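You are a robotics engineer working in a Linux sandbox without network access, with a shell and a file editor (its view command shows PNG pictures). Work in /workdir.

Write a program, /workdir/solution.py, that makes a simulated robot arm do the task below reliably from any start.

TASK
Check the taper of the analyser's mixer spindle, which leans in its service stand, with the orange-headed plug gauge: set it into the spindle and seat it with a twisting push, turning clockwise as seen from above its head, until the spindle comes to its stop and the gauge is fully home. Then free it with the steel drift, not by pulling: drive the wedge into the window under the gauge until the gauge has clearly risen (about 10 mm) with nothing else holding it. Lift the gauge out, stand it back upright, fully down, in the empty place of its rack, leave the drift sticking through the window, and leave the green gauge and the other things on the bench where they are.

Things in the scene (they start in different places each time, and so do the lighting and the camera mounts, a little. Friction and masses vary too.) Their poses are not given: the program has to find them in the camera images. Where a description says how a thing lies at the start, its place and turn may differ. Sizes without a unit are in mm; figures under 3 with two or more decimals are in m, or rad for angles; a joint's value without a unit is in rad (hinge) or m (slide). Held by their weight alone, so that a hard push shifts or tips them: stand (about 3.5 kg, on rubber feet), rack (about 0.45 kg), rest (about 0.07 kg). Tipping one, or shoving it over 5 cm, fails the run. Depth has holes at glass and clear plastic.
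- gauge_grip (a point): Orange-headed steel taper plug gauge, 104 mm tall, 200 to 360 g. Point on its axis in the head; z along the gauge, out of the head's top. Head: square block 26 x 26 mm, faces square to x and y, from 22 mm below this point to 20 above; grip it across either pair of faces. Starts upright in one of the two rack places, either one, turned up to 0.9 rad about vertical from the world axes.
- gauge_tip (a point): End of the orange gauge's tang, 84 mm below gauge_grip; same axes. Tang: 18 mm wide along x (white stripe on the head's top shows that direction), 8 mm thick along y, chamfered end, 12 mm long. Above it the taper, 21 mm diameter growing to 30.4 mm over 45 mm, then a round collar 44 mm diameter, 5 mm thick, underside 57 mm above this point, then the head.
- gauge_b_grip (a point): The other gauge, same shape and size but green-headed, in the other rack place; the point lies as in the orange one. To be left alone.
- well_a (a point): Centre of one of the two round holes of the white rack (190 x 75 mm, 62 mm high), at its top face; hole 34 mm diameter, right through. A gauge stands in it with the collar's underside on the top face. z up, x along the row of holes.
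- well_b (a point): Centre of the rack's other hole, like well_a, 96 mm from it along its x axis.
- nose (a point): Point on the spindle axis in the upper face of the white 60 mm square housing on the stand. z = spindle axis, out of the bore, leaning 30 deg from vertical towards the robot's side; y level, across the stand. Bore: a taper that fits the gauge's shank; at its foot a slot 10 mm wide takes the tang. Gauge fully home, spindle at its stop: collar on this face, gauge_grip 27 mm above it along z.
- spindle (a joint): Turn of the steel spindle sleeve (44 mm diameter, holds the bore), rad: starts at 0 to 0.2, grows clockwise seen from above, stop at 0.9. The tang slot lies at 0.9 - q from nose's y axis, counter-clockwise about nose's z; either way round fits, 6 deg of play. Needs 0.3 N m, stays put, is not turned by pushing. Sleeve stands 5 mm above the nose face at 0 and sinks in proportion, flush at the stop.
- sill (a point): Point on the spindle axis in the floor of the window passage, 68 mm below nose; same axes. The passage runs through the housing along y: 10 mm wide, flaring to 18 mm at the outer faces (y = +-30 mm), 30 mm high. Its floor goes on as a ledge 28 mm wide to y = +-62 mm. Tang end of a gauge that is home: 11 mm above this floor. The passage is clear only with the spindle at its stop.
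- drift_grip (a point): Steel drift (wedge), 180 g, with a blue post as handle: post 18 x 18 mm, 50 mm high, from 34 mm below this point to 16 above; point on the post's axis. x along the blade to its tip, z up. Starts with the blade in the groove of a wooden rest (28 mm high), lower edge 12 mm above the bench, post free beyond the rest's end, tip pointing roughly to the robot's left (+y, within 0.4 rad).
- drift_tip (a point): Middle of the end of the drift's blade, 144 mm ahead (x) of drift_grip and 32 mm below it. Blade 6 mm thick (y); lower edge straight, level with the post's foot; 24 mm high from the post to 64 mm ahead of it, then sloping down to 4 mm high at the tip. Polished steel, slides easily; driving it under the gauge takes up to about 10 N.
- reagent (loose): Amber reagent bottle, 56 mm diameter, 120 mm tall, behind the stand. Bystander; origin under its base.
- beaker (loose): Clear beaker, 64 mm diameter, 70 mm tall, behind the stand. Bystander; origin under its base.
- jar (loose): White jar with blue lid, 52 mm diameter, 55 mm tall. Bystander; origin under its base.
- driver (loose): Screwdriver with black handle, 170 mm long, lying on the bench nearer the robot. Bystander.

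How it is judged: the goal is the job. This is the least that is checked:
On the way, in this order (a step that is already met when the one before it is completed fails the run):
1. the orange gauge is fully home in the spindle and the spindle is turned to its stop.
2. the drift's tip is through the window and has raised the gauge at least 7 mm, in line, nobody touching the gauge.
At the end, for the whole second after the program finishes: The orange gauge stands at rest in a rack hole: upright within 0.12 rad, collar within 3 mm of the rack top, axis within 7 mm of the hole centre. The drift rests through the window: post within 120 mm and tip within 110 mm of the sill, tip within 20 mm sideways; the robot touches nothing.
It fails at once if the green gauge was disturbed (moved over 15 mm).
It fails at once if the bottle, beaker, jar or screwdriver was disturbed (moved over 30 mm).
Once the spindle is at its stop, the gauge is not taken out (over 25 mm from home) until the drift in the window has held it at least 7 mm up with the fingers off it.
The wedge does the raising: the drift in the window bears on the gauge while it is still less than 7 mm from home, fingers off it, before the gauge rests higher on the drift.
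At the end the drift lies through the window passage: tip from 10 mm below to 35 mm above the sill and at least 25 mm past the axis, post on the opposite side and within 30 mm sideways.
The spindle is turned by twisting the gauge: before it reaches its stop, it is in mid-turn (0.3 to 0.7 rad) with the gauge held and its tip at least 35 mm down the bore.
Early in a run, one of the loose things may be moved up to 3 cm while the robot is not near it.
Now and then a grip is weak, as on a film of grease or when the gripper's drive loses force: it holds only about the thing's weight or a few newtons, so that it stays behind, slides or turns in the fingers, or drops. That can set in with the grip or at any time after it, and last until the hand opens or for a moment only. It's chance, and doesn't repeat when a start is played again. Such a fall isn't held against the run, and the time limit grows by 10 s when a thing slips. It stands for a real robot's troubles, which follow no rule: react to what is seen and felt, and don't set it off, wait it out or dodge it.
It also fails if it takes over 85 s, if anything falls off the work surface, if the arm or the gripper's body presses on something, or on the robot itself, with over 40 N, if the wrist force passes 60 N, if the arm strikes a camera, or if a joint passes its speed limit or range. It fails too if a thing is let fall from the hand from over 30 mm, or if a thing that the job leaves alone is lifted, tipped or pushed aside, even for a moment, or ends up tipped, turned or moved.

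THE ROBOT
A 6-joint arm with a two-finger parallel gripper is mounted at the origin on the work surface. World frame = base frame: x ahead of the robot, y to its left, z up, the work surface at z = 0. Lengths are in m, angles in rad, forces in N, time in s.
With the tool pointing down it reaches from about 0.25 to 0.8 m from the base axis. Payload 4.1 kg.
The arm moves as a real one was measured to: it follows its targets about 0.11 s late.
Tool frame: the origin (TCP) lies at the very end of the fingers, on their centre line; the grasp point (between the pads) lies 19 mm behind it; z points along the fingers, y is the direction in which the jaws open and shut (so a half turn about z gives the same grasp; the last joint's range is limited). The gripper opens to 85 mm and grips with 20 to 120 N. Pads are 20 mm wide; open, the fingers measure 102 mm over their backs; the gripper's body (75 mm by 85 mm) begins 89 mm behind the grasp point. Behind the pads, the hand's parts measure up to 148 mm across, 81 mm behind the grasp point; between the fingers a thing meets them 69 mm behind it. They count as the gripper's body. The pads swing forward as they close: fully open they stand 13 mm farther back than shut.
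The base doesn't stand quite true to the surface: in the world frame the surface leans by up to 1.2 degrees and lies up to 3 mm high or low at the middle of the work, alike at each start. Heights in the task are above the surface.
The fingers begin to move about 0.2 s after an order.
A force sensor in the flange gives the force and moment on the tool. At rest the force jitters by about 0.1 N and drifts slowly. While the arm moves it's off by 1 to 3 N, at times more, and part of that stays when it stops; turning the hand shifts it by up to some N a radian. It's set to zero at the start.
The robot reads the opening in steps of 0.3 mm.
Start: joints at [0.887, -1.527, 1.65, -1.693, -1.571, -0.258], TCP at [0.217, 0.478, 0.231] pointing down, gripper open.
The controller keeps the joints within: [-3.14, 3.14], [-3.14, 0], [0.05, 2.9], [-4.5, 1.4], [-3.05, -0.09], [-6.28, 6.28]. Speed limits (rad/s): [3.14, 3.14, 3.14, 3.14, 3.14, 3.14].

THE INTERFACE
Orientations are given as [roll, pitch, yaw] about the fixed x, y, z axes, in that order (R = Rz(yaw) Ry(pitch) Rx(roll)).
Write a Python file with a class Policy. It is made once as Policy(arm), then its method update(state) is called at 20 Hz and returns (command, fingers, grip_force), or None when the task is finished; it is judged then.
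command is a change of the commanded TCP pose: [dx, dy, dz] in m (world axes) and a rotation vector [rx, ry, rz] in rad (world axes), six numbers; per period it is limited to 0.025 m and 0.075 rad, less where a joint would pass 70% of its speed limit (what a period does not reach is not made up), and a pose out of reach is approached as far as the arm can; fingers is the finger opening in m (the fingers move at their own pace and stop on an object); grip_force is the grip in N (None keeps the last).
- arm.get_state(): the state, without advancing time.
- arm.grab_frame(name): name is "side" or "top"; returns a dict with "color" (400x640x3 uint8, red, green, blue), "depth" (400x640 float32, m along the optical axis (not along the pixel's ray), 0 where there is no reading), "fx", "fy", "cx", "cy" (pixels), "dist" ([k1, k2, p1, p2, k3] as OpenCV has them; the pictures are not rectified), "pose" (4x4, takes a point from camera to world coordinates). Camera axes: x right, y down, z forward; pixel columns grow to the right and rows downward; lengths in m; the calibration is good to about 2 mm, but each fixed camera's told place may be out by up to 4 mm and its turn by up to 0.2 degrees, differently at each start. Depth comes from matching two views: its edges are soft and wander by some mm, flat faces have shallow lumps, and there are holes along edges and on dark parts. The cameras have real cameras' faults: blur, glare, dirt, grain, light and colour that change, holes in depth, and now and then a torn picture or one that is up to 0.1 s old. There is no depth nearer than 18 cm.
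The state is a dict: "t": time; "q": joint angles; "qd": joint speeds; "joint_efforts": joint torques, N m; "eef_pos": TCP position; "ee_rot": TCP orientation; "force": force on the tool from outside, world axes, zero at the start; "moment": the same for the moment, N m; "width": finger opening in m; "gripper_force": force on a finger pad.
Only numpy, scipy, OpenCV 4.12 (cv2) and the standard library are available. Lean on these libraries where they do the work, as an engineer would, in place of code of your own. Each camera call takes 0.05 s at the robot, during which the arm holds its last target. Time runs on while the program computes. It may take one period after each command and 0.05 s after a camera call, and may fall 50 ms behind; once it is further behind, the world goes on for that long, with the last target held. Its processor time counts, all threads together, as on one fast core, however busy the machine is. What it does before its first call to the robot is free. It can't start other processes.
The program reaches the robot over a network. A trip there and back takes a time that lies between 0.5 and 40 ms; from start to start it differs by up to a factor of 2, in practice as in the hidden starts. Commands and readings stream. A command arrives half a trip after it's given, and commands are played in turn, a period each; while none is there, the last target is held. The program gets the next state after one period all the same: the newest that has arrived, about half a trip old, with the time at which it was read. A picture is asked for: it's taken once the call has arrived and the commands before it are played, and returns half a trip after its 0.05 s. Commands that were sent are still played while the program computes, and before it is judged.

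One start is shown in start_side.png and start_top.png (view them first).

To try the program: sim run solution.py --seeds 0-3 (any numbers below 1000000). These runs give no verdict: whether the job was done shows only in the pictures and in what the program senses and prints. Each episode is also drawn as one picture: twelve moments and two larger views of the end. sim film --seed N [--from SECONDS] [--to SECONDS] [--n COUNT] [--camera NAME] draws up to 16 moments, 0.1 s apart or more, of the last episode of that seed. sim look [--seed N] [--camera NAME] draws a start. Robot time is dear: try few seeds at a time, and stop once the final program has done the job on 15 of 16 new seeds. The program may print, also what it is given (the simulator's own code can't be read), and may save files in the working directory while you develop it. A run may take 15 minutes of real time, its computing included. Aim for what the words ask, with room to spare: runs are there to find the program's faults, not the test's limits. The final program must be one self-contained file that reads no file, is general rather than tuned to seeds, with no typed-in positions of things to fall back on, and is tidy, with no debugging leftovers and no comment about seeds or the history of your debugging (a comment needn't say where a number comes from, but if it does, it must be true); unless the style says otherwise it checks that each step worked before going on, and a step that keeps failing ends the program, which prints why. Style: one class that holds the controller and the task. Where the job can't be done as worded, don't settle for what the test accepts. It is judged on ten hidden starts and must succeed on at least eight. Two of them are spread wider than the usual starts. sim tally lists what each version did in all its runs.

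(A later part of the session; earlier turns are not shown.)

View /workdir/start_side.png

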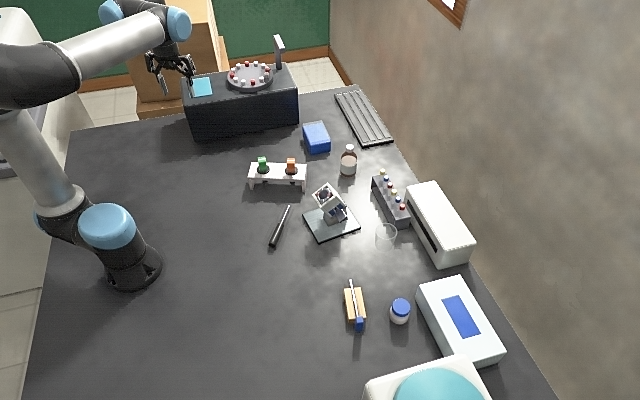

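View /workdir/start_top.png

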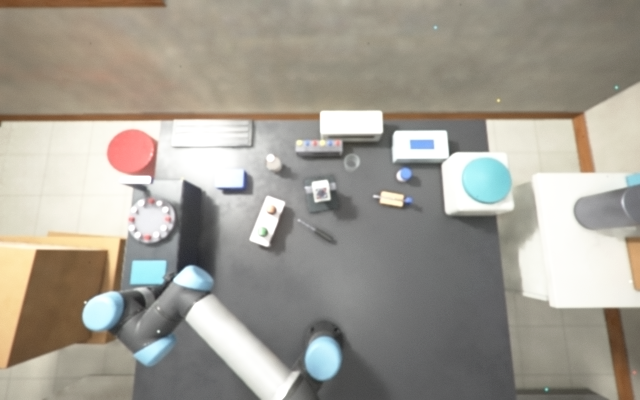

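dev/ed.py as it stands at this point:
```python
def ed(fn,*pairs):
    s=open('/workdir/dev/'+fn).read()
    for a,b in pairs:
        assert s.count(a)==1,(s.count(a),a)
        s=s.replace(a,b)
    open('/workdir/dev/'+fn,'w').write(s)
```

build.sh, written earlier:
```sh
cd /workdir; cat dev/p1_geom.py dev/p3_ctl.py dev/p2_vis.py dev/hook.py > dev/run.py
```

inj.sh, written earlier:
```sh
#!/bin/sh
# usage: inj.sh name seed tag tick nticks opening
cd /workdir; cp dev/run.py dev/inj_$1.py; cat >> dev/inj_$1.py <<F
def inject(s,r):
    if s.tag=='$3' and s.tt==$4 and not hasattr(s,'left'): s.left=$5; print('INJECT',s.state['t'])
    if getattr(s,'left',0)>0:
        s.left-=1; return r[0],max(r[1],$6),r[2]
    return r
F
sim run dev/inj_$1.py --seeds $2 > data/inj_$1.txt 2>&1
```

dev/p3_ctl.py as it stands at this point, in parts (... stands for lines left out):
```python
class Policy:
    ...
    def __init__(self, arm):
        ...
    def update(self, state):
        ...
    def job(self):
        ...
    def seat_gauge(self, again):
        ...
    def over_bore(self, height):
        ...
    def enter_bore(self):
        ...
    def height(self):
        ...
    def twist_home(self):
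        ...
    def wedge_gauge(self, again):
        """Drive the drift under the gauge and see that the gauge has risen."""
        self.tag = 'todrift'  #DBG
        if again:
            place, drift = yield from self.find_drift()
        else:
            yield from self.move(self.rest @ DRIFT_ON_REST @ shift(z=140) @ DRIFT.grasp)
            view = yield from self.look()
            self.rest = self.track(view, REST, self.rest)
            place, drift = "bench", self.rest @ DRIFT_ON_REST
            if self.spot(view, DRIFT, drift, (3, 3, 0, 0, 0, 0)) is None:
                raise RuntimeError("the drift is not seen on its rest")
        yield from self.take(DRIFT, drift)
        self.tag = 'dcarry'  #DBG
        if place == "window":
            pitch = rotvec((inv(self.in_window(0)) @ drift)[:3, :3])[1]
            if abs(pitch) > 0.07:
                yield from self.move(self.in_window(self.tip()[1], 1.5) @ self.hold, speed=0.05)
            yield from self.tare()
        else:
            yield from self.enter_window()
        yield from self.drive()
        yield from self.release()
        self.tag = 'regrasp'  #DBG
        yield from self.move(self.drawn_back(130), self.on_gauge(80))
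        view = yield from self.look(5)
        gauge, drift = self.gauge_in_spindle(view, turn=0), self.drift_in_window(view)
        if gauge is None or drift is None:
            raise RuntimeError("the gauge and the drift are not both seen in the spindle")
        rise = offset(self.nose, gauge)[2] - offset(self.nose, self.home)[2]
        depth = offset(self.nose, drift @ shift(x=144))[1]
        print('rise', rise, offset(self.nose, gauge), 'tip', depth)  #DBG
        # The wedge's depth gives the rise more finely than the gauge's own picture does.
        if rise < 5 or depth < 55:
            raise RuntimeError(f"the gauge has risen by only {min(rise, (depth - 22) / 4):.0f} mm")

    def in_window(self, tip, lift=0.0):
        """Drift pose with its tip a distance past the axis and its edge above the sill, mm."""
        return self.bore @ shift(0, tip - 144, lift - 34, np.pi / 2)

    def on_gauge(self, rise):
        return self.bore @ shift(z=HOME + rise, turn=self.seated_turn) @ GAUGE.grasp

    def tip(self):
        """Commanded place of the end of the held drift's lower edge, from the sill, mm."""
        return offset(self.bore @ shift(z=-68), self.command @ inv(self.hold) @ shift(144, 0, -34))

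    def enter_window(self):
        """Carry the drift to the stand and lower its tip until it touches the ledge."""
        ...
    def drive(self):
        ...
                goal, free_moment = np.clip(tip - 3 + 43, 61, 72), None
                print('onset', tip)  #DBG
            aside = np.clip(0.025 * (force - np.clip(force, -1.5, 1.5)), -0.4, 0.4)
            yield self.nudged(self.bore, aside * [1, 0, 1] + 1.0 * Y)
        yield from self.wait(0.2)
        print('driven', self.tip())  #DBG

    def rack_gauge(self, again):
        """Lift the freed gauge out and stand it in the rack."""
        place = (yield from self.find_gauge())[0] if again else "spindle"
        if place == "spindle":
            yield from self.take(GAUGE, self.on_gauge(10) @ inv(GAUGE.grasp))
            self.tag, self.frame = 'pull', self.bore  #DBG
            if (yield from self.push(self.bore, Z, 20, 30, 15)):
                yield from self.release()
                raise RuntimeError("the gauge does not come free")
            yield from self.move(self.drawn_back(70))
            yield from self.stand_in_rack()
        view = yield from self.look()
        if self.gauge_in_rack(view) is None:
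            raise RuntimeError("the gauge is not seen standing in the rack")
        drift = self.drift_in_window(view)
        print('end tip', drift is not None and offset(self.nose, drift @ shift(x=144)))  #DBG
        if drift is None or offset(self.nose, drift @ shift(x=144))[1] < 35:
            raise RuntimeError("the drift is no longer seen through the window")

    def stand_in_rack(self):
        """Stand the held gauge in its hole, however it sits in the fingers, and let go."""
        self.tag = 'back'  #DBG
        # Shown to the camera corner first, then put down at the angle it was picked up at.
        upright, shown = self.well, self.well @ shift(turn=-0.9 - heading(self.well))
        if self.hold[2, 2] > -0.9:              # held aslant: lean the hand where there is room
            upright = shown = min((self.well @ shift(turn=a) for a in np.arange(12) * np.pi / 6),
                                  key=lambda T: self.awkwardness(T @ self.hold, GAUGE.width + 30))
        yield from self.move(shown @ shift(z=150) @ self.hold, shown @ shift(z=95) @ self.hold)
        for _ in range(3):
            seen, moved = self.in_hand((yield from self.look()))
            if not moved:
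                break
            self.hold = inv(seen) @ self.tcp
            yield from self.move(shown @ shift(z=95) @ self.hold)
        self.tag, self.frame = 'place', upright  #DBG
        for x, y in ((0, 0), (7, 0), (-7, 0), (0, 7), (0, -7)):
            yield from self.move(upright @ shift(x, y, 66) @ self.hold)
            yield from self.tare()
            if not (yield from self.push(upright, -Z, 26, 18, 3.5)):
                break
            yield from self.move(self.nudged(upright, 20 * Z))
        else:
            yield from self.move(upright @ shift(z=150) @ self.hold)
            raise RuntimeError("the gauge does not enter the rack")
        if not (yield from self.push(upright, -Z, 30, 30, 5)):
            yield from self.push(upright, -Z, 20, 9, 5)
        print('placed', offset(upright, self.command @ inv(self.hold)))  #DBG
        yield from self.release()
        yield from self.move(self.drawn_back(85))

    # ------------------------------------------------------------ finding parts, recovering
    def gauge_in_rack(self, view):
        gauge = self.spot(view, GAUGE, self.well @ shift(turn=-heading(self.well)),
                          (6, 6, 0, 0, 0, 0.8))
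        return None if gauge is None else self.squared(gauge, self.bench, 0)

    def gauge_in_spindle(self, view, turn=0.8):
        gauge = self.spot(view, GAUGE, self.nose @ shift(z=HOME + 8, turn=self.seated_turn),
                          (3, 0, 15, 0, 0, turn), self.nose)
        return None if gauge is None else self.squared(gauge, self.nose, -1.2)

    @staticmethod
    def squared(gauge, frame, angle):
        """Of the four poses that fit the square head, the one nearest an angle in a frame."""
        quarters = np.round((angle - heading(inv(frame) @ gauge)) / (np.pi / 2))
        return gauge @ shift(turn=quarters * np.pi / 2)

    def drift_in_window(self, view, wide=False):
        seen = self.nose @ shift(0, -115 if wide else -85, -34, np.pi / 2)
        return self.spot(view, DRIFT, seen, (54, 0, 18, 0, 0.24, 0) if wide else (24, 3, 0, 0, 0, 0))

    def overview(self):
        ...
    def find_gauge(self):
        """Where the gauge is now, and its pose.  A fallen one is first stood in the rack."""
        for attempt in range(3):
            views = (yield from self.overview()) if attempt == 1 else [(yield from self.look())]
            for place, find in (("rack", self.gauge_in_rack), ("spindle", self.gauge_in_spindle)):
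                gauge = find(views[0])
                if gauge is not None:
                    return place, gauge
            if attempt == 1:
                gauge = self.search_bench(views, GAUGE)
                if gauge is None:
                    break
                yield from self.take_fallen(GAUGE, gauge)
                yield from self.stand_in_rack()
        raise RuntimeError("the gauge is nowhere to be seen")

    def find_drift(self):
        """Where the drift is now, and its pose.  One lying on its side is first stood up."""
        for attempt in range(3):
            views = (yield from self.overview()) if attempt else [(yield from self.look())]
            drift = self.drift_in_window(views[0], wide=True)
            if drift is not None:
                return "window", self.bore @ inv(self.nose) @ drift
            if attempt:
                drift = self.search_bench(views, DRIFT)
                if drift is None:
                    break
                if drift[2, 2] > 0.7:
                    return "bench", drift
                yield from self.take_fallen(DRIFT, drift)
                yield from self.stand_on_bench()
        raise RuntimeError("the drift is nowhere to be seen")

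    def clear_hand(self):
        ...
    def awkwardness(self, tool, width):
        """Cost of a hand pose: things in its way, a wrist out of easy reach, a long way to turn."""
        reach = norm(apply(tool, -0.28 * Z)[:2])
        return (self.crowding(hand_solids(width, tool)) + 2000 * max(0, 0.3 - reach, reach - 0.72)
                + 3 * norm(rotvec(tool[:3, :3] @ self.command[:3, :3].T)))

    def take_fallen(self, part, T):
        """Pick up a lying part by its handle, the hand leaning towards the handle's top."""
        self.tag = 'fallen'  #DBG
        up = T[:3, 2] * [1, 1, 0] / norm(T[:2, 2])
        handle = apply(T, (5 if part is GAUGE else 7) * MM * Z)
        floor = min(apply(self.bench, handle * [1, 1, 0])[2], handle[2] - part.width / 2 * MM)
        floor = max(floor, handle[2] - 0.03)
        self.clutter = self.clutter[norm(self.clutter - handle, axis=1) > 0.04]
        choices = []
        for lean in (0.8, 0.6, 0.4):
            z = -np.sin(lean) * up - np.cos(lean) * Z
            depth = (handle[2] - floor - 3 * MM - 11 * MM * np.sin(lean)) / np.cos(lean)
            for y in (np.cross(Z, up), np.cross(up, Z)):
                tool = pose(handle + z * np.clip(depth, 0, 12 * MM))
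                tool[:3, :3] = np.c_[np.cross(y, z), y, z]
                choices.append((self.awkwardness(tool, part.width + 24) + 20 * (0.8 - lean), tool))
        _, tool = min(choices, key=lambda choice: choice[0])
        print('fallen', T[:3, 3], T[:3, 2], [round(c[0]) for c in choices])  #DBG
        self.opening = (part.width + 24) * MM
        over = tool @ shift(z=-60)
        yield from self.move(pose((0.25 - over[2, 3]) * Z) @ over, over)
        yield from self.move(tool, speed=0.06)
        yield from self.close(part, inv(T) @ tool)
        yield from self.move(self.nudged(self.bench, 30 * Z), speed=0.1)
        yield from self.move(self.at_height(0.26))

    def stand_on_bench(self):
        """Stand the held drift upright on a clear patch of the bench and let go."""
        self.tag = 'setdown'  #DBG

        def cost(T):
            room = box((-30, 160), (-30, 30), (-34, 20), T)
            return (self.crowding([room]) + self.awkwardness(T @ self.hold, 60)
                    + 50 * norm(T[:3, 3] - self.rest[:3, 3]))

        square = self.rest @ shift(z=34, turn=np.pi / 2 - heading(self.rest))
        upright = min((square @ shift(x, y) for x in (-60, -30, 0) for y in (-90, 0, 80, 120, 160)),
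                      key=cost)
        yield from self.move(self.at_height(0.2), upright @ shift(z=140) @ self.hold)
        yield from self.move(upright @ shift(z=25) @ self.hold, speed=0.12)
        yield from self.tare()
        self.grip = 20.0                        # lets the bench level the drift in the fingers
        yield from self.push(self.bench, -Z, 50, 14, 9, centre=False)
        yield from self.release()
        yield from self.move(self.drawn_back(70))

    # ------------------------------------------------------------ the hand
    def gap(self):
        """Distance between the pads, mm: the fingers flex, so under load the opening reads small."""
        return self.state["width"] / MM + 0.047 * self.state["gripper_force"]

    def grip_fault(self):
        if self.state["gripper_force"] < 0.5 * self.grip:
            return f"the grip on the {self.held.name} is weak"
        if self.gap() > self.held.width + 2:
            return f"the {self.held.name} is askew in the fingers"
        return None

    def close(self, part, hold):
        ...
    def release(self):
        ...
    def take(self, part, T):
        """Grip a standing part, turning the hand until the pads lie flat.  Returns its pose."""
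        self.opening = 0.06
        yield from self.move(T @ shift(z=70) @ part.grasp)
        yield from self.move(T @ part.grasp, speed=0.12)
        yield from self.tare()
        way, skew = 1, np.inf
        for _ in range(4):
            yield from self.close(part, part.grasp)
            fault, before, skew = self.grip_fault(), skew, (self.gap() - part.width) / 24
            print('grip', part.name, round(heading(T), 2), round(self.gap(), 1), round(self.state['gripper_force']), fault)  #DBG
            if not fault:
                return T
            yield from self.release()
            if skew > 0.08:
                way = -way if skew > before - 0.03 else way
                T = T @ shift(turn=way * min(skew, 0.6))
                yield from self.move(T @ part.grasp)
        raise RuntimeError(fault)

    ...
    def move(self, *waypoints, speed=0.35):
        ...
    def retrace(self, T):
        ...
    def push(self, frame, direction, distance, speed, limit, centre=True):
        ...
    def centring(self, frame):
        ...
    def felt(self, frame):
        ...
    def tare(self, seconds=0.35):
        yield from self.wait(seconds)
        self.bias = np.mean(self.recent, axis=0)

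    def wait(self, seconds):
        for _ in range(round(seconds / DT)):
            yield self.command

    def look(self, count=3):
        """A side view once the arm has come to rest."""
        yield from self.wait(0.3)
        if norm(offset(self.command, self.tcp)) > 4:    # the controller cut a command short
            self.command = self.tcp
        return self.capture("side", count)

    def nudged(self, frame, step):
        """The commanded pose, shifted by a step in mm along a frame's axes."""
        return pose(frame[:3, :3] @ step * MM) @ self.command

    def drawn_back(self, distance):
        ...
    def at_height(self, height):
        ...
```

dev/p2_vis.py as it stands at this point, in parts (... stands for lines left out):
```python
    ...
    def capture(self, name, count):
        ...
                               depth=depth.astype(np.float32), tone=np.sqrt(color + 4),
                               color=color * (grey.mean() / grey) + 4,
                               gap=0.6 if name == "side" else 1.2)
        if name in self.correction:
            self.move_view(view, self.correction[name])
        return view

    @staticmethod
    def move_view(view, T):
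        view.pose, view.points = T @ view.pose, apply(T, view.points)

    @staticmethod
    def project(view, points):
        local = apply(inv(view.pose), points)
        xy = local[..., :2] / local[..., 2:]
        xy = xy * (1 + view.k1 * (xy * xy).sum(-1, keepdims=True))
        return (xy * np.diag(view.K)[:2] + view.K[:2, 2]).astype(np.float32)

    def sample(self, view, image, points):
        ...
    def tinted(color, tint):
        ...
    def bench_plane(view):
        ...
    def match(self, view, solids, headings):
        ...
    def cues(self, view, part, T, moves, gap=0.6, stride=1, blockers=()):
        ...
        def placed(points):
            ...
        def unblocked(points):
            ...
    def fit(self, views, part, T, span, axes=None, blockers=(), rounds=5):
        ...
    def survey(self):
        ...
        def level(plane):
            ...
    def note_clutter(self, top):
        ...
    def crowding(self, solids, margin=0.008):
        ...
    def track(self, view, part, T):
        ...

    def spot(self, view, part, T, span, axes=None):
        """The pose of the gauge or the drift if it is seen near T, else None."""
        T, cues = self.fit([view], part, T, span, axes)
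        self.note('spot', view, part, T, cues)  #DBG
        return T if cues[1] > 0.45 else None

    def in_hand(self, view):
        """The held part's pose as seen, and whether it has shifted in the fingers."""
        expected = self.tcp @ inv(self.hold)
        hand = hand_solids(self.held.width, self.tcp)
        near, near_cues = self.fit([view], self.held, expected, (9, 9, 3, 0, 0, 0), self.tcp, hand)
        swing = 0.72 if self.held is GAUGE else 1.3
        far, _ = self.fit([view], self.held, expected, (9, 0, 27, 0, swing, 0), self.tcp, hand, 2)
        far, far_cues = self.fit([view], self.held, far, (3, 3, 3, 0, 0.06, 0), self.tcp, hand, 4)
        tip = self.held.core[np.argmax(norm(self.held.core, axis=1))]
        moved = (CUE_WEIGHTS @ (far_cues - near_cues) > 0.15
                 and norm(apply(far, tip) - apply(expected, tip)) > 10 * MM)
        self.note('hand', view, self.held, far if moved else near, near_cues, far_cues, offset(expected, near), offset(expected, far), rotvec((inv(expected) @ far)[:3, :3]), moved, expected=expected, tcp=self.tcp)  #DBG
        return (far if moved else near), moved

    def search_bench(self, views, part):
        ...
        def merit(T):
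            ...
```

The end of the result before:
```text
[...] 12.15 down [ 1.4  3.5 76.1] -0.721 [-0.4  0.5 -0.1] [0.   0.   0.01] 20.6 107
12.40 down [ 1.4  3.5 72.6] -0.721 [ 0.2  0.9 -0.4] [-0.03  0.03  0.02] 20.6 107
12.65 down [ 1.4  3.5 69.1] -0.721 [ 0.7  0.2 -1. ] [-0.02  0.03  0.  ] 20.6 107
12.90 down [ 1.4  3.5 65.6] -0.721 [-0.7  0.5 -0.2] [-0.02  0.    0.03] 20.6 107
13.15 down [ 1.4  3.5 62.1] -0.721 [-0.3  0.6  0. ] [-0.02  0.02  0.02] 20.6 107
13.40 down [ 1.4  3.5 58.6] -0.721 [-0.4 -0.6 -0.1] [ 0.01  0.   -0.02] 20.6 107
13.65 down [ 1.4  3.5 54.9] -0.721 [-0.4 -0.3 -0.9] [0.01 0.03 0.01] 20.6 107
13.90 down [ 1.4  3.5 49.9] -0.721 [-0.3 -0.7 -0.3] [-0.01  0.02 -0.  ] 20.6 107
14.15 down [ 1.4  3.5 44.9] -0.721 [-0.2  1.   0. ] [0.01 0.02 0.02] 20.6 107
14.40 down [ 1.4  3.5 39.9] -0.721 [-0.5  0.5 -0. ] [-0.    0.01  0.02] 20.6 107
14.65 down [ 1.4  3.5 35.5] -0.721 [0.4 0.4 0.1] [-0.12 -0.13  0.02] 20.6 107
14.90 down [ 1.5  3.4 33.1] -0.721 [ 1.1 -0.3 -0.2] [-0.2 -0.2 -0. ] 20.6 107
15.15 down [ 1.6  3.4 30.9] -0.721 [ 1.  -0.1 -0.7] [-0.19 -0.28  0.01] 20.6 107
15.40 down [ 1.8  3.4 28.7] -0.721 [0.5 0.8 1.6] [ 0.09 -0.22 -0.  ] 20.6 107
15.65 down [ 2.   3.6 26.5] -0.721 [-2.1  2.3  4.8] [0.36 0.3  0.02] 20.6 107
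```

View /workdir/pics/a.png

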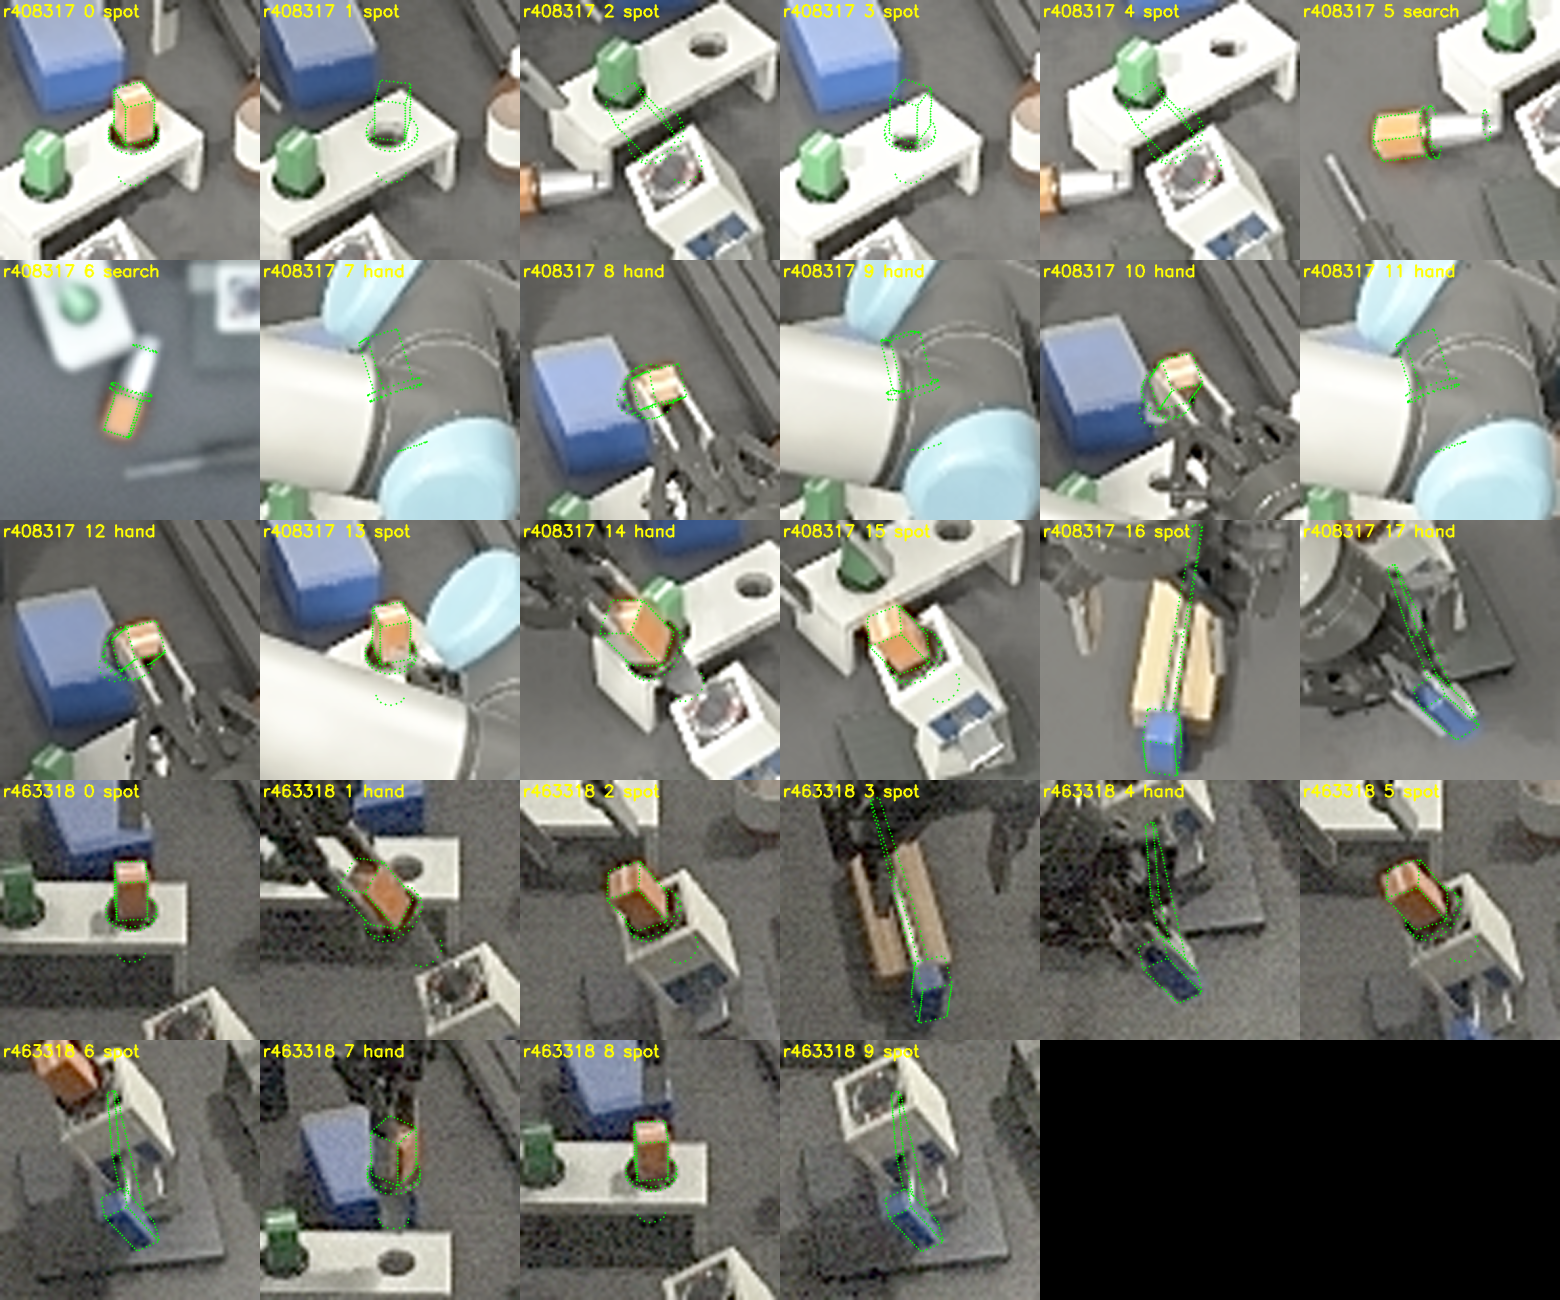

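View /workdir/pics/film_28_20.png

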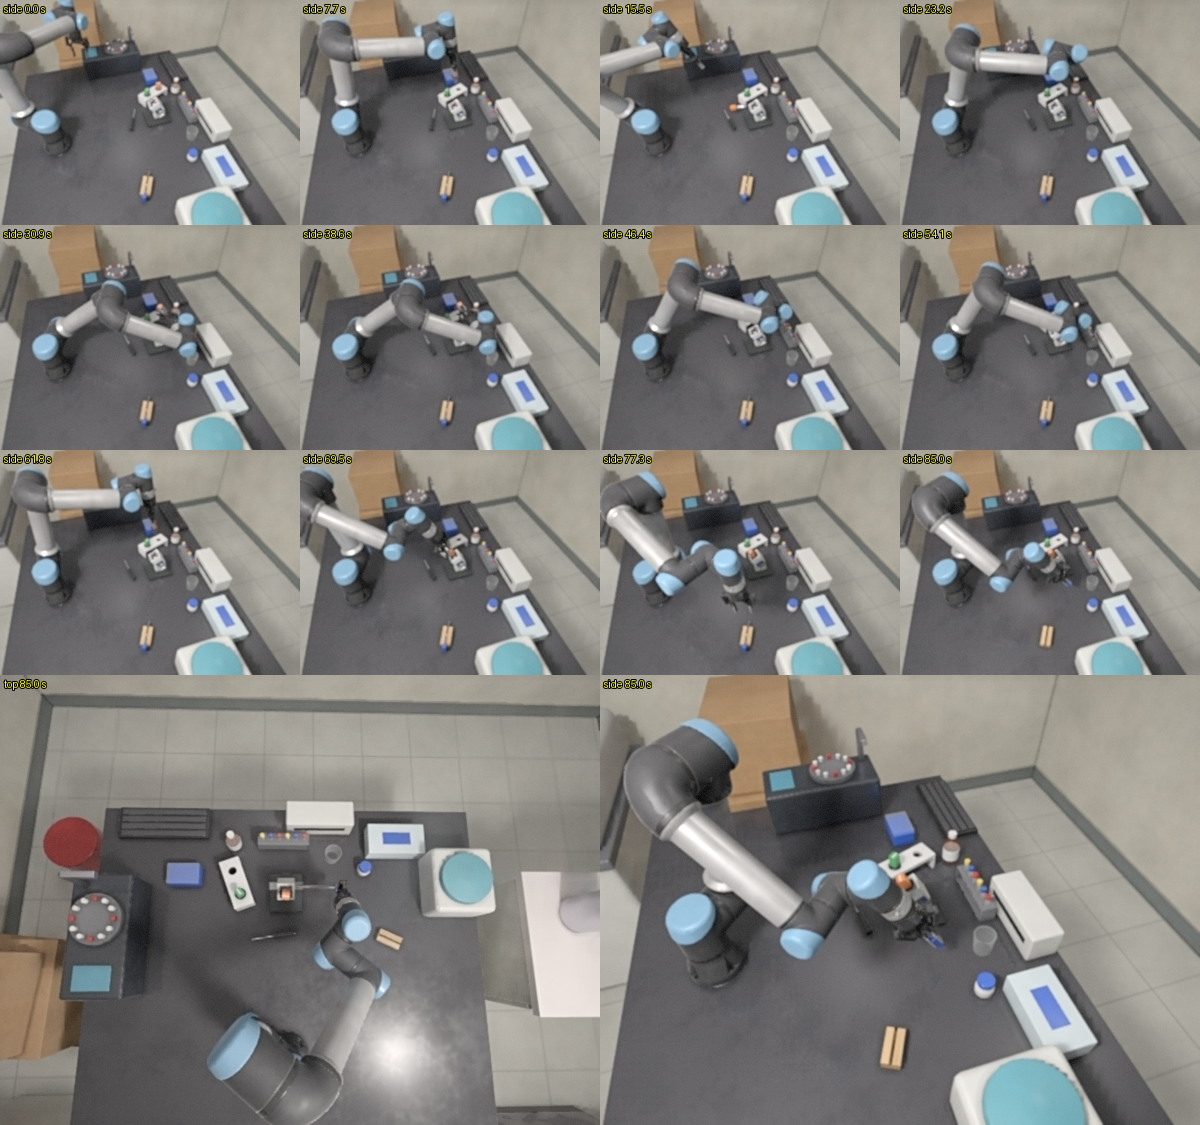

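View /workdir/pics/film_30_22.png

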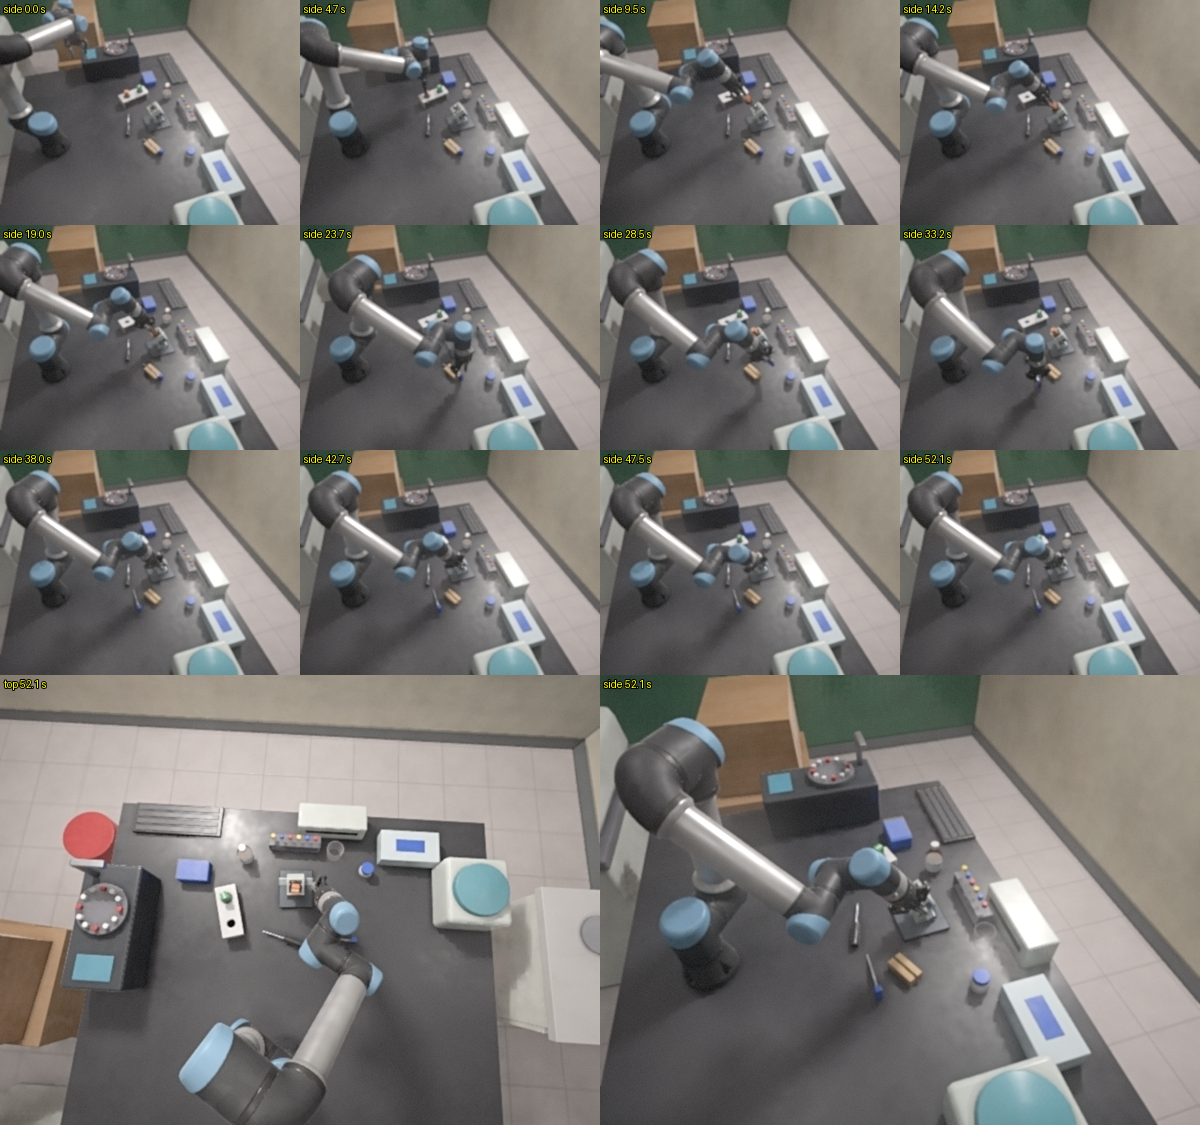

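```bash
cd /workdir/dev; python3 - <<'E'
from ed import ed
s=open('p3_ctl.py').read()
def between(a,b): return s[s.index(a):s.index(b)]
ed('p3_ctl.py',
(between("    def tip(self):","    def rack_gauge"),'''    def tip(self, tool):
        """Place of the end of the held drift's lower edge for a tool pose: mm from the sill."""
        return offset(self.bore @ shift(z=-68), tool @ inv(self.hold) @ shift(144, 0, -34))

    def enter_window(self):
        """Carry the drift to the stand and put its tip through the window's mouth."""
        yield from self.move(self.drawn_back(120), self.in_window(-46, 50) @ self.hold)
        seen, moved = self.in_hand((yield from self.look()))
        if moved:
            self.hold = inv(seen) @ self.tcp
            raise RuntimeError("the drift has shifted in the fingers")
        yield from self.tare(0.2)
        trouble = "the drift's tip does not meet the ledge"
        if (yield from self.touch_ledge()):
            trouble = "the drift is blocked in the window"
            start = self.command
            for aside in (0, 5, -5, 9, -9):
                yield from self.move(self.bore @ shift(x=aside) @ inv(self.bore) @ start)
                if (yield from self.slide(5, 9)):
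                    return
                yield from self.move(self.nudged(self.bore, (-46 - self.tip(self.command)[1]) * Y))
        yield from self.move(self.in_window(-75, 55) @ self.hold, speed=0.15)
        raise RuntimeError(trouble)

    def touch_ledge(self):
        """Lower the tip onto the ledge.  If it lands early the blade droops: level it, try again."""
        self.tag, self.frame = 'touch', self.bore  #DBG
        for _ in range(3):
            while self.felt(self.bore)[1][0] < 0.17:
                height = self.tip(self.command)[2]
                if height < -12:
                    return False
                yield self.nudged(self.bore, -np.clip(0.15 * height, 0.45, 2.0) * Z)
            droop = self.tip(self.tcp)[2] + 1.5
            print('touch', droop)  #DBG
            if droop < 3:
                yield self.nudged(self.bore, 1.2 * Z)
                return True
            self.hold = pose(rotvec=-droop / 144 * Y) @ self.hold
            yield from self.move(self.in_window(-46, 6) @ self.hold)
            yield from self.tare()
        return False

    def slide_step(self):
        """One period of sliding the drift in along the sill, yielding sideways and in height."""
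        force, _ = self.felt(self.bore)
        excess = force - np.clip(force, (-1.5, -np.inf, -1.0), (1.5, np.inf, 4.0))
        return self.nudged(self.bore, np.clip(0.025 * excess, -0.4, 0.4) + 1.1 * Y)

    def slide(self, goal, limit):
        """Slide the tip in to a goal (mm past the axis).  False if a force over limit stops it."""
        self.tag, self.frame = 'drive', self.bore  #DBG
        while self.tip(self.command)[1] < goal:
            if -self.felt(self.bore)[0][1] > limit:
                yield self.nudged(self.bore, -2 * Y)
                return False
            yield self.slide_step()
        return True

    def drive(self):
        """Drive the wedge, which rises 1 in 4, for 43 mm beyond the point where it meets the tang."""
        goal = 70
        if self.tip(self.command)[1] < 12:
            yield from self.slide(5, 18)
            free = self.felt(self.bore)[1][0]
            while self.tip(self.command)[1] < 36:
                if self.felt(self.bore)[1][0] < free - 0.25:
                    goal = np.clip(self.tip(self.tcp)[1] + 43, 62, 72)
                    print('onset', self.tip(self.tcp)[1])  #DBG
                    break
                yield self.slide_step()
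        yield from self.slide(goal, 18)
        yield from self.wait(0.2)
        print('driven', self.tip(self.command), self.felt(self.bore)[0])  #DBG

'''),
("self.in_window(self.tip()[1], 1.5)","self.in_window(self.tip(self.command)[1], 1)"),
("if rise < 5 or depth < 55:","if rise < 6 or depth < 58:"),
("(depth - 22) / 4","(depth - 24) / 4"),
('''            place, drift = "bench", self.rest @ DRIFT_ON_REST
            if self.spot(view, DRIFT, drift, (3, 3, 0, 0, 0, 0)) is None:''','''            place, drift = "bench", self.rest @ DRIFT_ON_REST
            self.drift = drift
            if self.spot(view, DRIFT, drift, (3, 3, 0, 0, 0, 0)) is None:'''),
(between("        # Shown to the camera corner first","        self.tag, self.frame = 'place'"),'''        def attitudes():
            """The gauge's poses for showing it to the camera and for putting it down."""
            if self.hold[2, 2] < -0.9:          # corner first, then as it was picked up
                return self.well @ shift(turn=-0.9 - heading(self.well)), self.well
            best = min((self.well @ shift(turn=a) for a in np.arange(12) * np.pi / 6), key=cost)
            return best, best

        def cost(T):
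            """Held aslant, the hand should lean where there is room and away from the camera."""
            tool = T @ self.hold
            return self.awkwardness(tool, GAUGE.width + 30) + 60 * max(0, tool[1, 2])

        shown, upright = attitudes()
        yield from self.move(shown @ shift(z=150) @ self.hold, shown @ shift(z=95) @ self.hold)
        for _ in range(3):
            seen, moved = self.in_hand((yield from self.look()))
            if not moved:
                break
            self.hold = inv(seen) @ self.tcp
            shown, upright = attitudes()
            yield from self.move(shown @ shift(z=135) @ self.hold, shown @ shift(z=95) @ self.hold)
        if self.hold is not GAUGE.grasp:        # no longer as it was picked up: go by the picture
            upright = pose(((self.tcp @ inv(self.hold))[:3, 3] - seen[:3, 3]) * [0.7, 0.7, 0]) @ upright
'''),
(between("    def gauge_in_rack","    @staticmethod\n    def squared"),'''    def gauge_in_rack(self, view):
        gauge = self.spot(view, GAUGE, self.well @ shift(turn=-heading(self.well)),
                          (6, 6, 0, 0, 0, 0.8), around=[box((-40, 40), (-37, 37), (-35, -28), self.well)])
        return None if gauge is None else self.squared(gauge, self.bench, 0)

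    def gauge_in_spindle(self, view, turn=0.8):
        gauge = self.spot(view, GAUGE, self.nose @ shift(z=HOME + 8, turn=self.seated_turn),
                          (3, 0, 15, 0, 0, turn), self.nose, [self.housing()])
        return None if gauge is None else self.squared(gauge, self.nose, -1.2)

    def housing(self):
        return box((-30, 30), (-30, 30), (-80, -1), self.nose)

'''),
('''        return self.spot(view, DRIFT, seen, (54, 0, 18, 0, 0.24, 0) if wide else (24, 3, 0, 0, 0, 0))
''','''        seen = seen @ shift(y=2.5)              # let go, it leans downhill against the wall
        span = (45, 0, 18, 0, 0.24, 0) if wide else (18, 3, 0, 0, 0, 0)
        return self.spot(view, DRIFT, seen, span, around=[self.housing()])
'''),
('''                return "window", self.bore @ inv(self.nose) @ drift
            if attempt:
                drift = self.search_bench(views, DRIFT)
                if drift is None:
                    break
                if drift[2, 2] > 0.7:
                    return "bench", drift
''','''                return "window", self.bore @ inv(self.nose) @ drift @ shift(y=-2.5)
            drift = self.spot(views[0], DRIFT, self.drift, (9, 9, 0, 0, 0, 0.12))
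            if drift is not None:
                return "bench", drift
            if attempt == 1:
                drift = self.search_bench(views, DRIFT)
                if drift is None:
                    break
                if drift[2, 2] > 0.7:
                    return "bench", drift
'''),
("views = (yield from self.overview()) if attempt else [(yield from self.look())]","views = (yield from self.overview()) if attempt == 1 else [(yield from self.look())]"),
("0.3 - reach, reach - 0.72","0.3 - reach, reach - 0.68"),
('''over)
        yield from self.move(tool, speed=0.06)''','''over)
        yield from self.settle()
        yield from self.move(over, tool, speed=0.07)'''),
(between("        yield from self.move(upright @ shift(z=25) @ self.hold, speed=0.12)","    # ------------------------------------------------------------ the hand"),'''        self.grip = 20.0                        # lets the bench level the drift in the fingers
        yield from self.tare(0.5)
        if not (yield from self.push(self.bench, -Z, 120, 70, 8, centre=False)):
            yield from self.push(self.bench, -Z, 40, 12, 7, centre=False)
        self.drift = upright
        yield from self.release()
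        yield from self.move(self.drawn_back(30), upright @ shift(z=130) @ DRIFT.grasp)

'''),
("self.gap() > self.held.width + 2","self.gap() > 1.06 * self.held.width"),
("if skew > 0.08:","if skew > 0.04:"),
('''    def look(self, count=3):
        """A side view once the arm has come to rest."""
        yield from self.wait(0.3)
        if norm(offset(self.command, self.tcp)) > 4:    # the controller cut a command short
            self.command = self.tcp
''','''    def settle(self):
        """Let the arm come to rest, and take up any command that its controller cut short."""
        yield from self.wait(0.3)
        lag = inv(self.command) @ self.tcp
        if norm(lag[:3, 3]) > 3 * MM or norm(rotvec(lag[:3, :3])) > 0.02:
            print('RESYNC', lag[:3, 3] * 1e3)  #DBG
            self.command = self.tcp

    def look(self, count=3):
        yield from self.settle()
'''),
)
s=open('p2_vis.py').read()
ed('p2_vis.py',
(between("    def spot(","    def in_hand"),'''    def spot(self, view, part, T, span, axes=None, around=()):
        """The pose of the gauge or the drift if it is seen near T, else None."""
        T, cues = self.fit([view], part, T, span, axes, around)
        self.note('spot', view, part, T, cues)  #DBG
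        return T if min(cues[1:]) > 0.45 else None

'''),
("        moved = (CUE_WEIGHTS @ (far_cues - near_cues) > 0.15\n","        moved = (CUE_WEIGHTS @ (far_cues - near_cues) > 0.15 and far_cues[2] > 0.6\n"),
("        return (far if moved else near), moved","        return (far if moved else near if near_cues[2] > 0.5 else expected), moved"),
)
E
sh build.sh; cd ..; sim run dev/run.py --seeds 21; sh dev/inj.sh D 22 dcarry 30 5 0.0185; sh dev/inj.sh E 23 dcarry 25 8 0.03; sh dev/inj.sh B 24 carry 38 4 0.0265; cat data/inj_[BDE].txt
```

```text
seed 21: stopped at 85.00 s: out of time (85.0 s, 2.19 s of it while the program computed)
  peaks (forces smoothed over 0.04 s; joint_speed as a share of its limit): {'wrist_N': 17.04, 'joint_speed': 0.39}
  printed:
    /workdir/data/r632398
    half [3.01 3.27 0.09]
        0 3.6 spot gauge [2.59 0.96 0.88]
    grip gauge -0.19 26.5 99 None
        1 9.7 hand gauge [2.   1.   0.84] [2.   1.   0.86] [-1.5   2.44 -0.19] [-1.5  1.5  0. ] [-0.    0.03  0.  ] False
    seated [ 0.12 -0.55 26.93] -1.928895116535502 0.3580987897406054 None
        2 21.1 spot gauge [2.16 1.   0.85]
    home [ 0.   -0.   27.69]
        3 23.5 spot drift [1.9  0.99 0.56]
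    grip drift 1.47 18.1 101 None
        4 28.3 hand drift [1.67 1.   0.92] [1.81 1.   0.96] [-0.94 -0.    2.44] [ 0.75 -0.75  7.87] [-0.    0.25  0.  ] True
    28.3 s, wedge_gauge: the drift has shifted in the fingers
        5 35.1 spot drift [1.19 0.61 0.09]
        6 35.1 spot drift [1.91 1.   0.63]
    grip drift 1.59 18.1 100 None
        7 39.8 hand drift [1.5  1.   0.85] [1.74 1.   0.82] [-2.25 -2.44  0.38] [-0.   -1.5   6.37] [0.   0.23 0.  ] True
    39.8 s, wedge_gauge: the drift has shifted in the fingers
        8 46.8 spot drift [1.2  0.59 0.09]
        9 46.8 spot drift [1.92 1.   0.66]
    grip drift 1.59 18.1 101 None
        10 51.6 hand drift [1.6  1.   0.96] [1.75 1.   0.97] [ 0.19 -0.56  0.94] [ 2.62 -0.75  7.13] [0.   0.25 0.  ] True
    51.6 s, wedge_gauge: the drift has shifted in the fingers
        11 58.4 spot drift [1.2  0.59 0.07]
        12 58.4 spot drift [1.96 1.   0.72]
    grip drift 1.58 18.1 101 None
        13 63.3 hand drift [1.49 1.   0.92] [1.81 1.   0.96] [ 1.13 -1.5   0.56] [ 3.75 -1.12  6.  ] [0.   0.26 0.  ] True
    63.3 s, wedge_gauge: the drift has shifted in the fingers
        14 70.3 spot drift [1.32 0.65 0.09]
        15 70.3 spot drift [1.86 1.   0.68]
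    grip drift 1.59 18.1 100 None
        16 75.1 hand drift [1.56 1.   0.96] [1.69 1.   0.8 ] [-0.38  1.31  1.88] [ 1.87 -3.38  7.13] [0.   0.26 0.  ] False
    touch -1.4805596026806214
    onset 21.742517722679473
    driven [-0.   65.1  -1.68] [ 1.13 -6.64  2.22]
seed 21 drawn, picture: /workdir/pics/film_32_21.png
1 run
seed 24: ran (53.48 s, 1.27 s of it while the program computed)
  peaks (forces smoothed over 0.04 s; joint_speed as a share of its limit): {'wrist_N': 17.53, 'joint_speed': 0.37}
  printed:
    /workdir/data/r533611
    half [-1.6   5.31  0.04]
        0 3.3 spot gauge [2.37 0.93 0.89]
    grip gauge -0.41 27.1 96 None
    INJECT 8.1083
        1 9.8 hand gauge [2.04 1.   0.87] [2.03 1.   0.9 ] [ 0.75 -2.25  1.13] [ 0.75 -1.87  1.5 ] [-0.    0.02 -0.  ] False
    seated [ 3.21  2.55 24.74] -1.829024185162777 0.25822785836788054 None
        2 21.3 spot gauge [2.11 0.95 0.81]
    home [-0.38 -0.   26.  ]
        3 23.2 spot drift [1.93 0.99 0.55]
    grip drift 1.75 18.1 101 None
        4 27.8 hand drift [2.36 0.91 0.99] [2.02 0.91 0.99] [1.5  2.81 3.19] [1.5  3.   0.75] [ 0.   -0.05  0.  ] False
    touch -1.559524594881513
    onset 16.31984186289048
    driven [ 0.  62.9 -1.9] [  1.24 -14.48  -0.15]
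        5 37.6 spot gauge [1.92 0.95 0.71]
        6 37.6 spot drift [1.8  1.   0.53]
    rise 11.81249999999995 [-2.81 -0.   37.81] tip 65.56250000000001
    grip gauge -1.56 26.3 99 None
        7 43.6 hand gauge [1.72 0.87 0.78] [1.7  0.86 0.79] [-1.31 -0.56 -4.5 ] [-0.75 -0.37 -3.75] [-0.    0.02  0.  ] False
    placed [0.   0.   3.47]
        8 49.6 spot gauge [2.29 0.95 0.93]
        9 49.6 spot drift [2.13 1.   0.45]
    end tip False
    49.6 s, rack_gauge: the drift is no longer seen through the window
        10 51.6 spot gauge [2.53 0.83 0.84]
        11 52.0 spot gauge [2.47 0.83 0.88]
        12 52.0 spot drift [1.87 1.   0.6 ]
    end tip [ -1.19  65.19 -34.  ]
    Done at 52.0 s.
seed 24 drawn, picture: /workdir/pics/film_35_24.png
1 run
seed 22: ran (61.03 s, 1.49 s of it while the program computed)
  peaks (forces smoothed over 0.04 s; joint_speed as a share of its limit): {'wrist_N': 22.43, 'joint_speed': 0.47}
  printed:
    /workdir/data/r373625
    half [1.46 0.16 0.02]
        0 2.9 spot gauge [2.8  0.79 0.83]
    grip gauge -0.16 26.3 99 None
        1 9.1 hand gauge [2.39 0.98 0.87] [2.4  0.98 0.87] [ 0.56 -0.37 -0.38] [ 0.38 -0.37 -0.38] [0.   0.01 0.  ] False
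    seated [ 0.8   2.11 26.13] -1.9066999647235945 0.33590363792869793 None
        2 20.5 spot gauge [2.36 0.83 0.9 ]
    home [-0.75 -0.   26.94]
        3 22.2 spot drift [1.94 1.   0.83]
    grip drift 2.05 17.8 100 None
    INJECT 26.5833
        4 26.9 hand drift [1.73 1.   0.86] [1.84 1.   0.9 ] [-2.62  2.81 -4.12] [ 3.   -0.    4.12] [0.   0.61 0.  ] True
    26.9 s, wedge_gauge: the drift has shifted in the fingers
        5 33.1 spot drift [1.55 0.65 0.02]
        6 33.1 spot drift [2.56 1.   0.71]
    grip drift 1.57 18.1 100 None
        7 37.6 hand drift [2.11 1.   1.  ] [2.17 1.   0.99] [0.38 1.12 2.62] [0.   1.12 3.37] [ 0.   -0.02  0.  ] False
    touch -1.0243391743949295
    onset 18.25627071929871
    driven [ 0.   59.8  -1.45] [ 0.43 -2.49  4.1 ]
        8 47.4 spot gauge [2.18 0.83 0.91]
        9 47.4 spot drift [2.05 1.   0.54]
    rise 9.37499999999994 [-3.56 -0.   36.31] tip 62.93749999999999
    grip gauge -1.69 26.0 100 None
        10 53.1 hand gauge [1.96 0.9  0.83] [2.06 0.92 0.83] [ 0.56 -0.56 -4.31] [ 1.5  -0.75 -4.13] [ 0.    0.09 -0.  ] False
    placed [0.   0.   2.58]
        11 59.6 spot gauge [2.54 0.8  0.78]
        12 59.6 spot drift [2.12 1.   0.58]
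    end tip [ -1.19  62.94 -34.  ]
    Done at 59.6 s.
seed 22 drawn, picture: /workdir/pics/film_33_22.png
1 run
seed 23: ran (81.86 s, 3.52 s of it while the program computed)
  peaks (forces smoothed over 0.04 s; joint_speed as a share of its limit): {'wrist_N': 17.11, 'joint_speed': 0.47}
  printed:
    /workdir/data/r098845
    half [3.9  0.1  0.05]
        0 3.3 spot gauge [2.56 0.85 0.8 ]
    grip gauge -0.23 26.7 98 None
        1 9.3 hand gauge [2.31 0.98 0.85] [2.37 0.97 0.86] [ 2.25 -4.31  0.  ] [ 2.62 -4.12  0.  ] [-0.   -0.03  0.  ] False
    seated [ 1.02  5.12 31.45] -1.9569627769591085 0.3861664501642119 None
        2 20.6 spot gauge [2.37 0.92 0.84]
    home [-1.31 -0.   26.56]
        3 22.9 spot drift [2.15 1.   0.81]
    grip drift 1.08 17.8 100 None
    INJECT 27.05
        4 27.6 hand drift [1.31 0.   0.14] [0.   0.   0.15] [11.81 -1.69  3.94] [ 7.87 -4.12 29.63] [-0. -1. -0.] False
    27.8 s, wedge_gauge: the drift slipped out of the fingers
        5 29.5 spot drift [1.69 0.67 0.15]
        6 29.5 spot drift [2.11 0.   0.01]
        7 34.5 spot drift [1.42 0.69 0.08]
        8 34.5 spot drift [2.09 0.   0.01]
        9 34.5 search drift [2.11 1.   0.72] 7
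        10 34.5 search drift [2.11 1.   0.72] 7
    grip drift 1.43 18.4 101 None
        11 44.4 hand drift [1.81 0.95 0.81] [2.13 0.93 0.86] [-0.94  2.81  7.31] [-2.63  0.38  5.62] [-0.   -0.15  0.  ] True
    44.4 s, wedge_gauge: the drift has shifted in the fingers
        12 51.5 spot drift [1.44 0.71 0.09]
        13 51.5 spot drift [2.21 1.   0.62]
    grip drift 1.58 17.8 100 None
        14 56.2 hand drift [1.8  0.94 0.96] [1.81 0.93 0.97] [-1.5   2.25  6.75] [-1.88  1.5   4.87] [ 0.   -0.02  0.  ] False
    touch -1.0582020201678488
    onset 16.26614881176426
    driven [ 0.   58.7  -1.46] [ 1.96 -2.54  2.37]
        15 66.0 spot gauge [2.13 0.97 0.87]
        16 66.0 spot drift [1.73 1.   0.77]
    rise 9.37499999999994 [-3.56  0.   35.94] tip 63.124999999999986
    grip gauge -1.96 26.0 100 None
        17 71.9 hand gauge [2.04 0.94 0.75] [2.38 0.96 0.69] [ 1.13 -2.81 -6.56] [  2.25  -3.   -12.37] [-0.    0.08  0.  ] True
        18 73.3 hand gauge [2.16 0.96 0.82] [2.16 0.95 0.82] [ 1.03 -1.31  1.21] [ 0.65 -1.13  1.18] [-0.   -0.01  0.  ] False
    placed [ 0.   -0.02 -3.73]
        19 80.4 spot gauge [2.56 0.83 0.76]
        20 80.4 spot drift [1.74 1.   0.76]
    end tip [ -0.25  62.19 -34.  ]
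    Done at 80.4 s.
seed 23 drawn, picture: /workdir/pics/film_34_23.png
1 run
```

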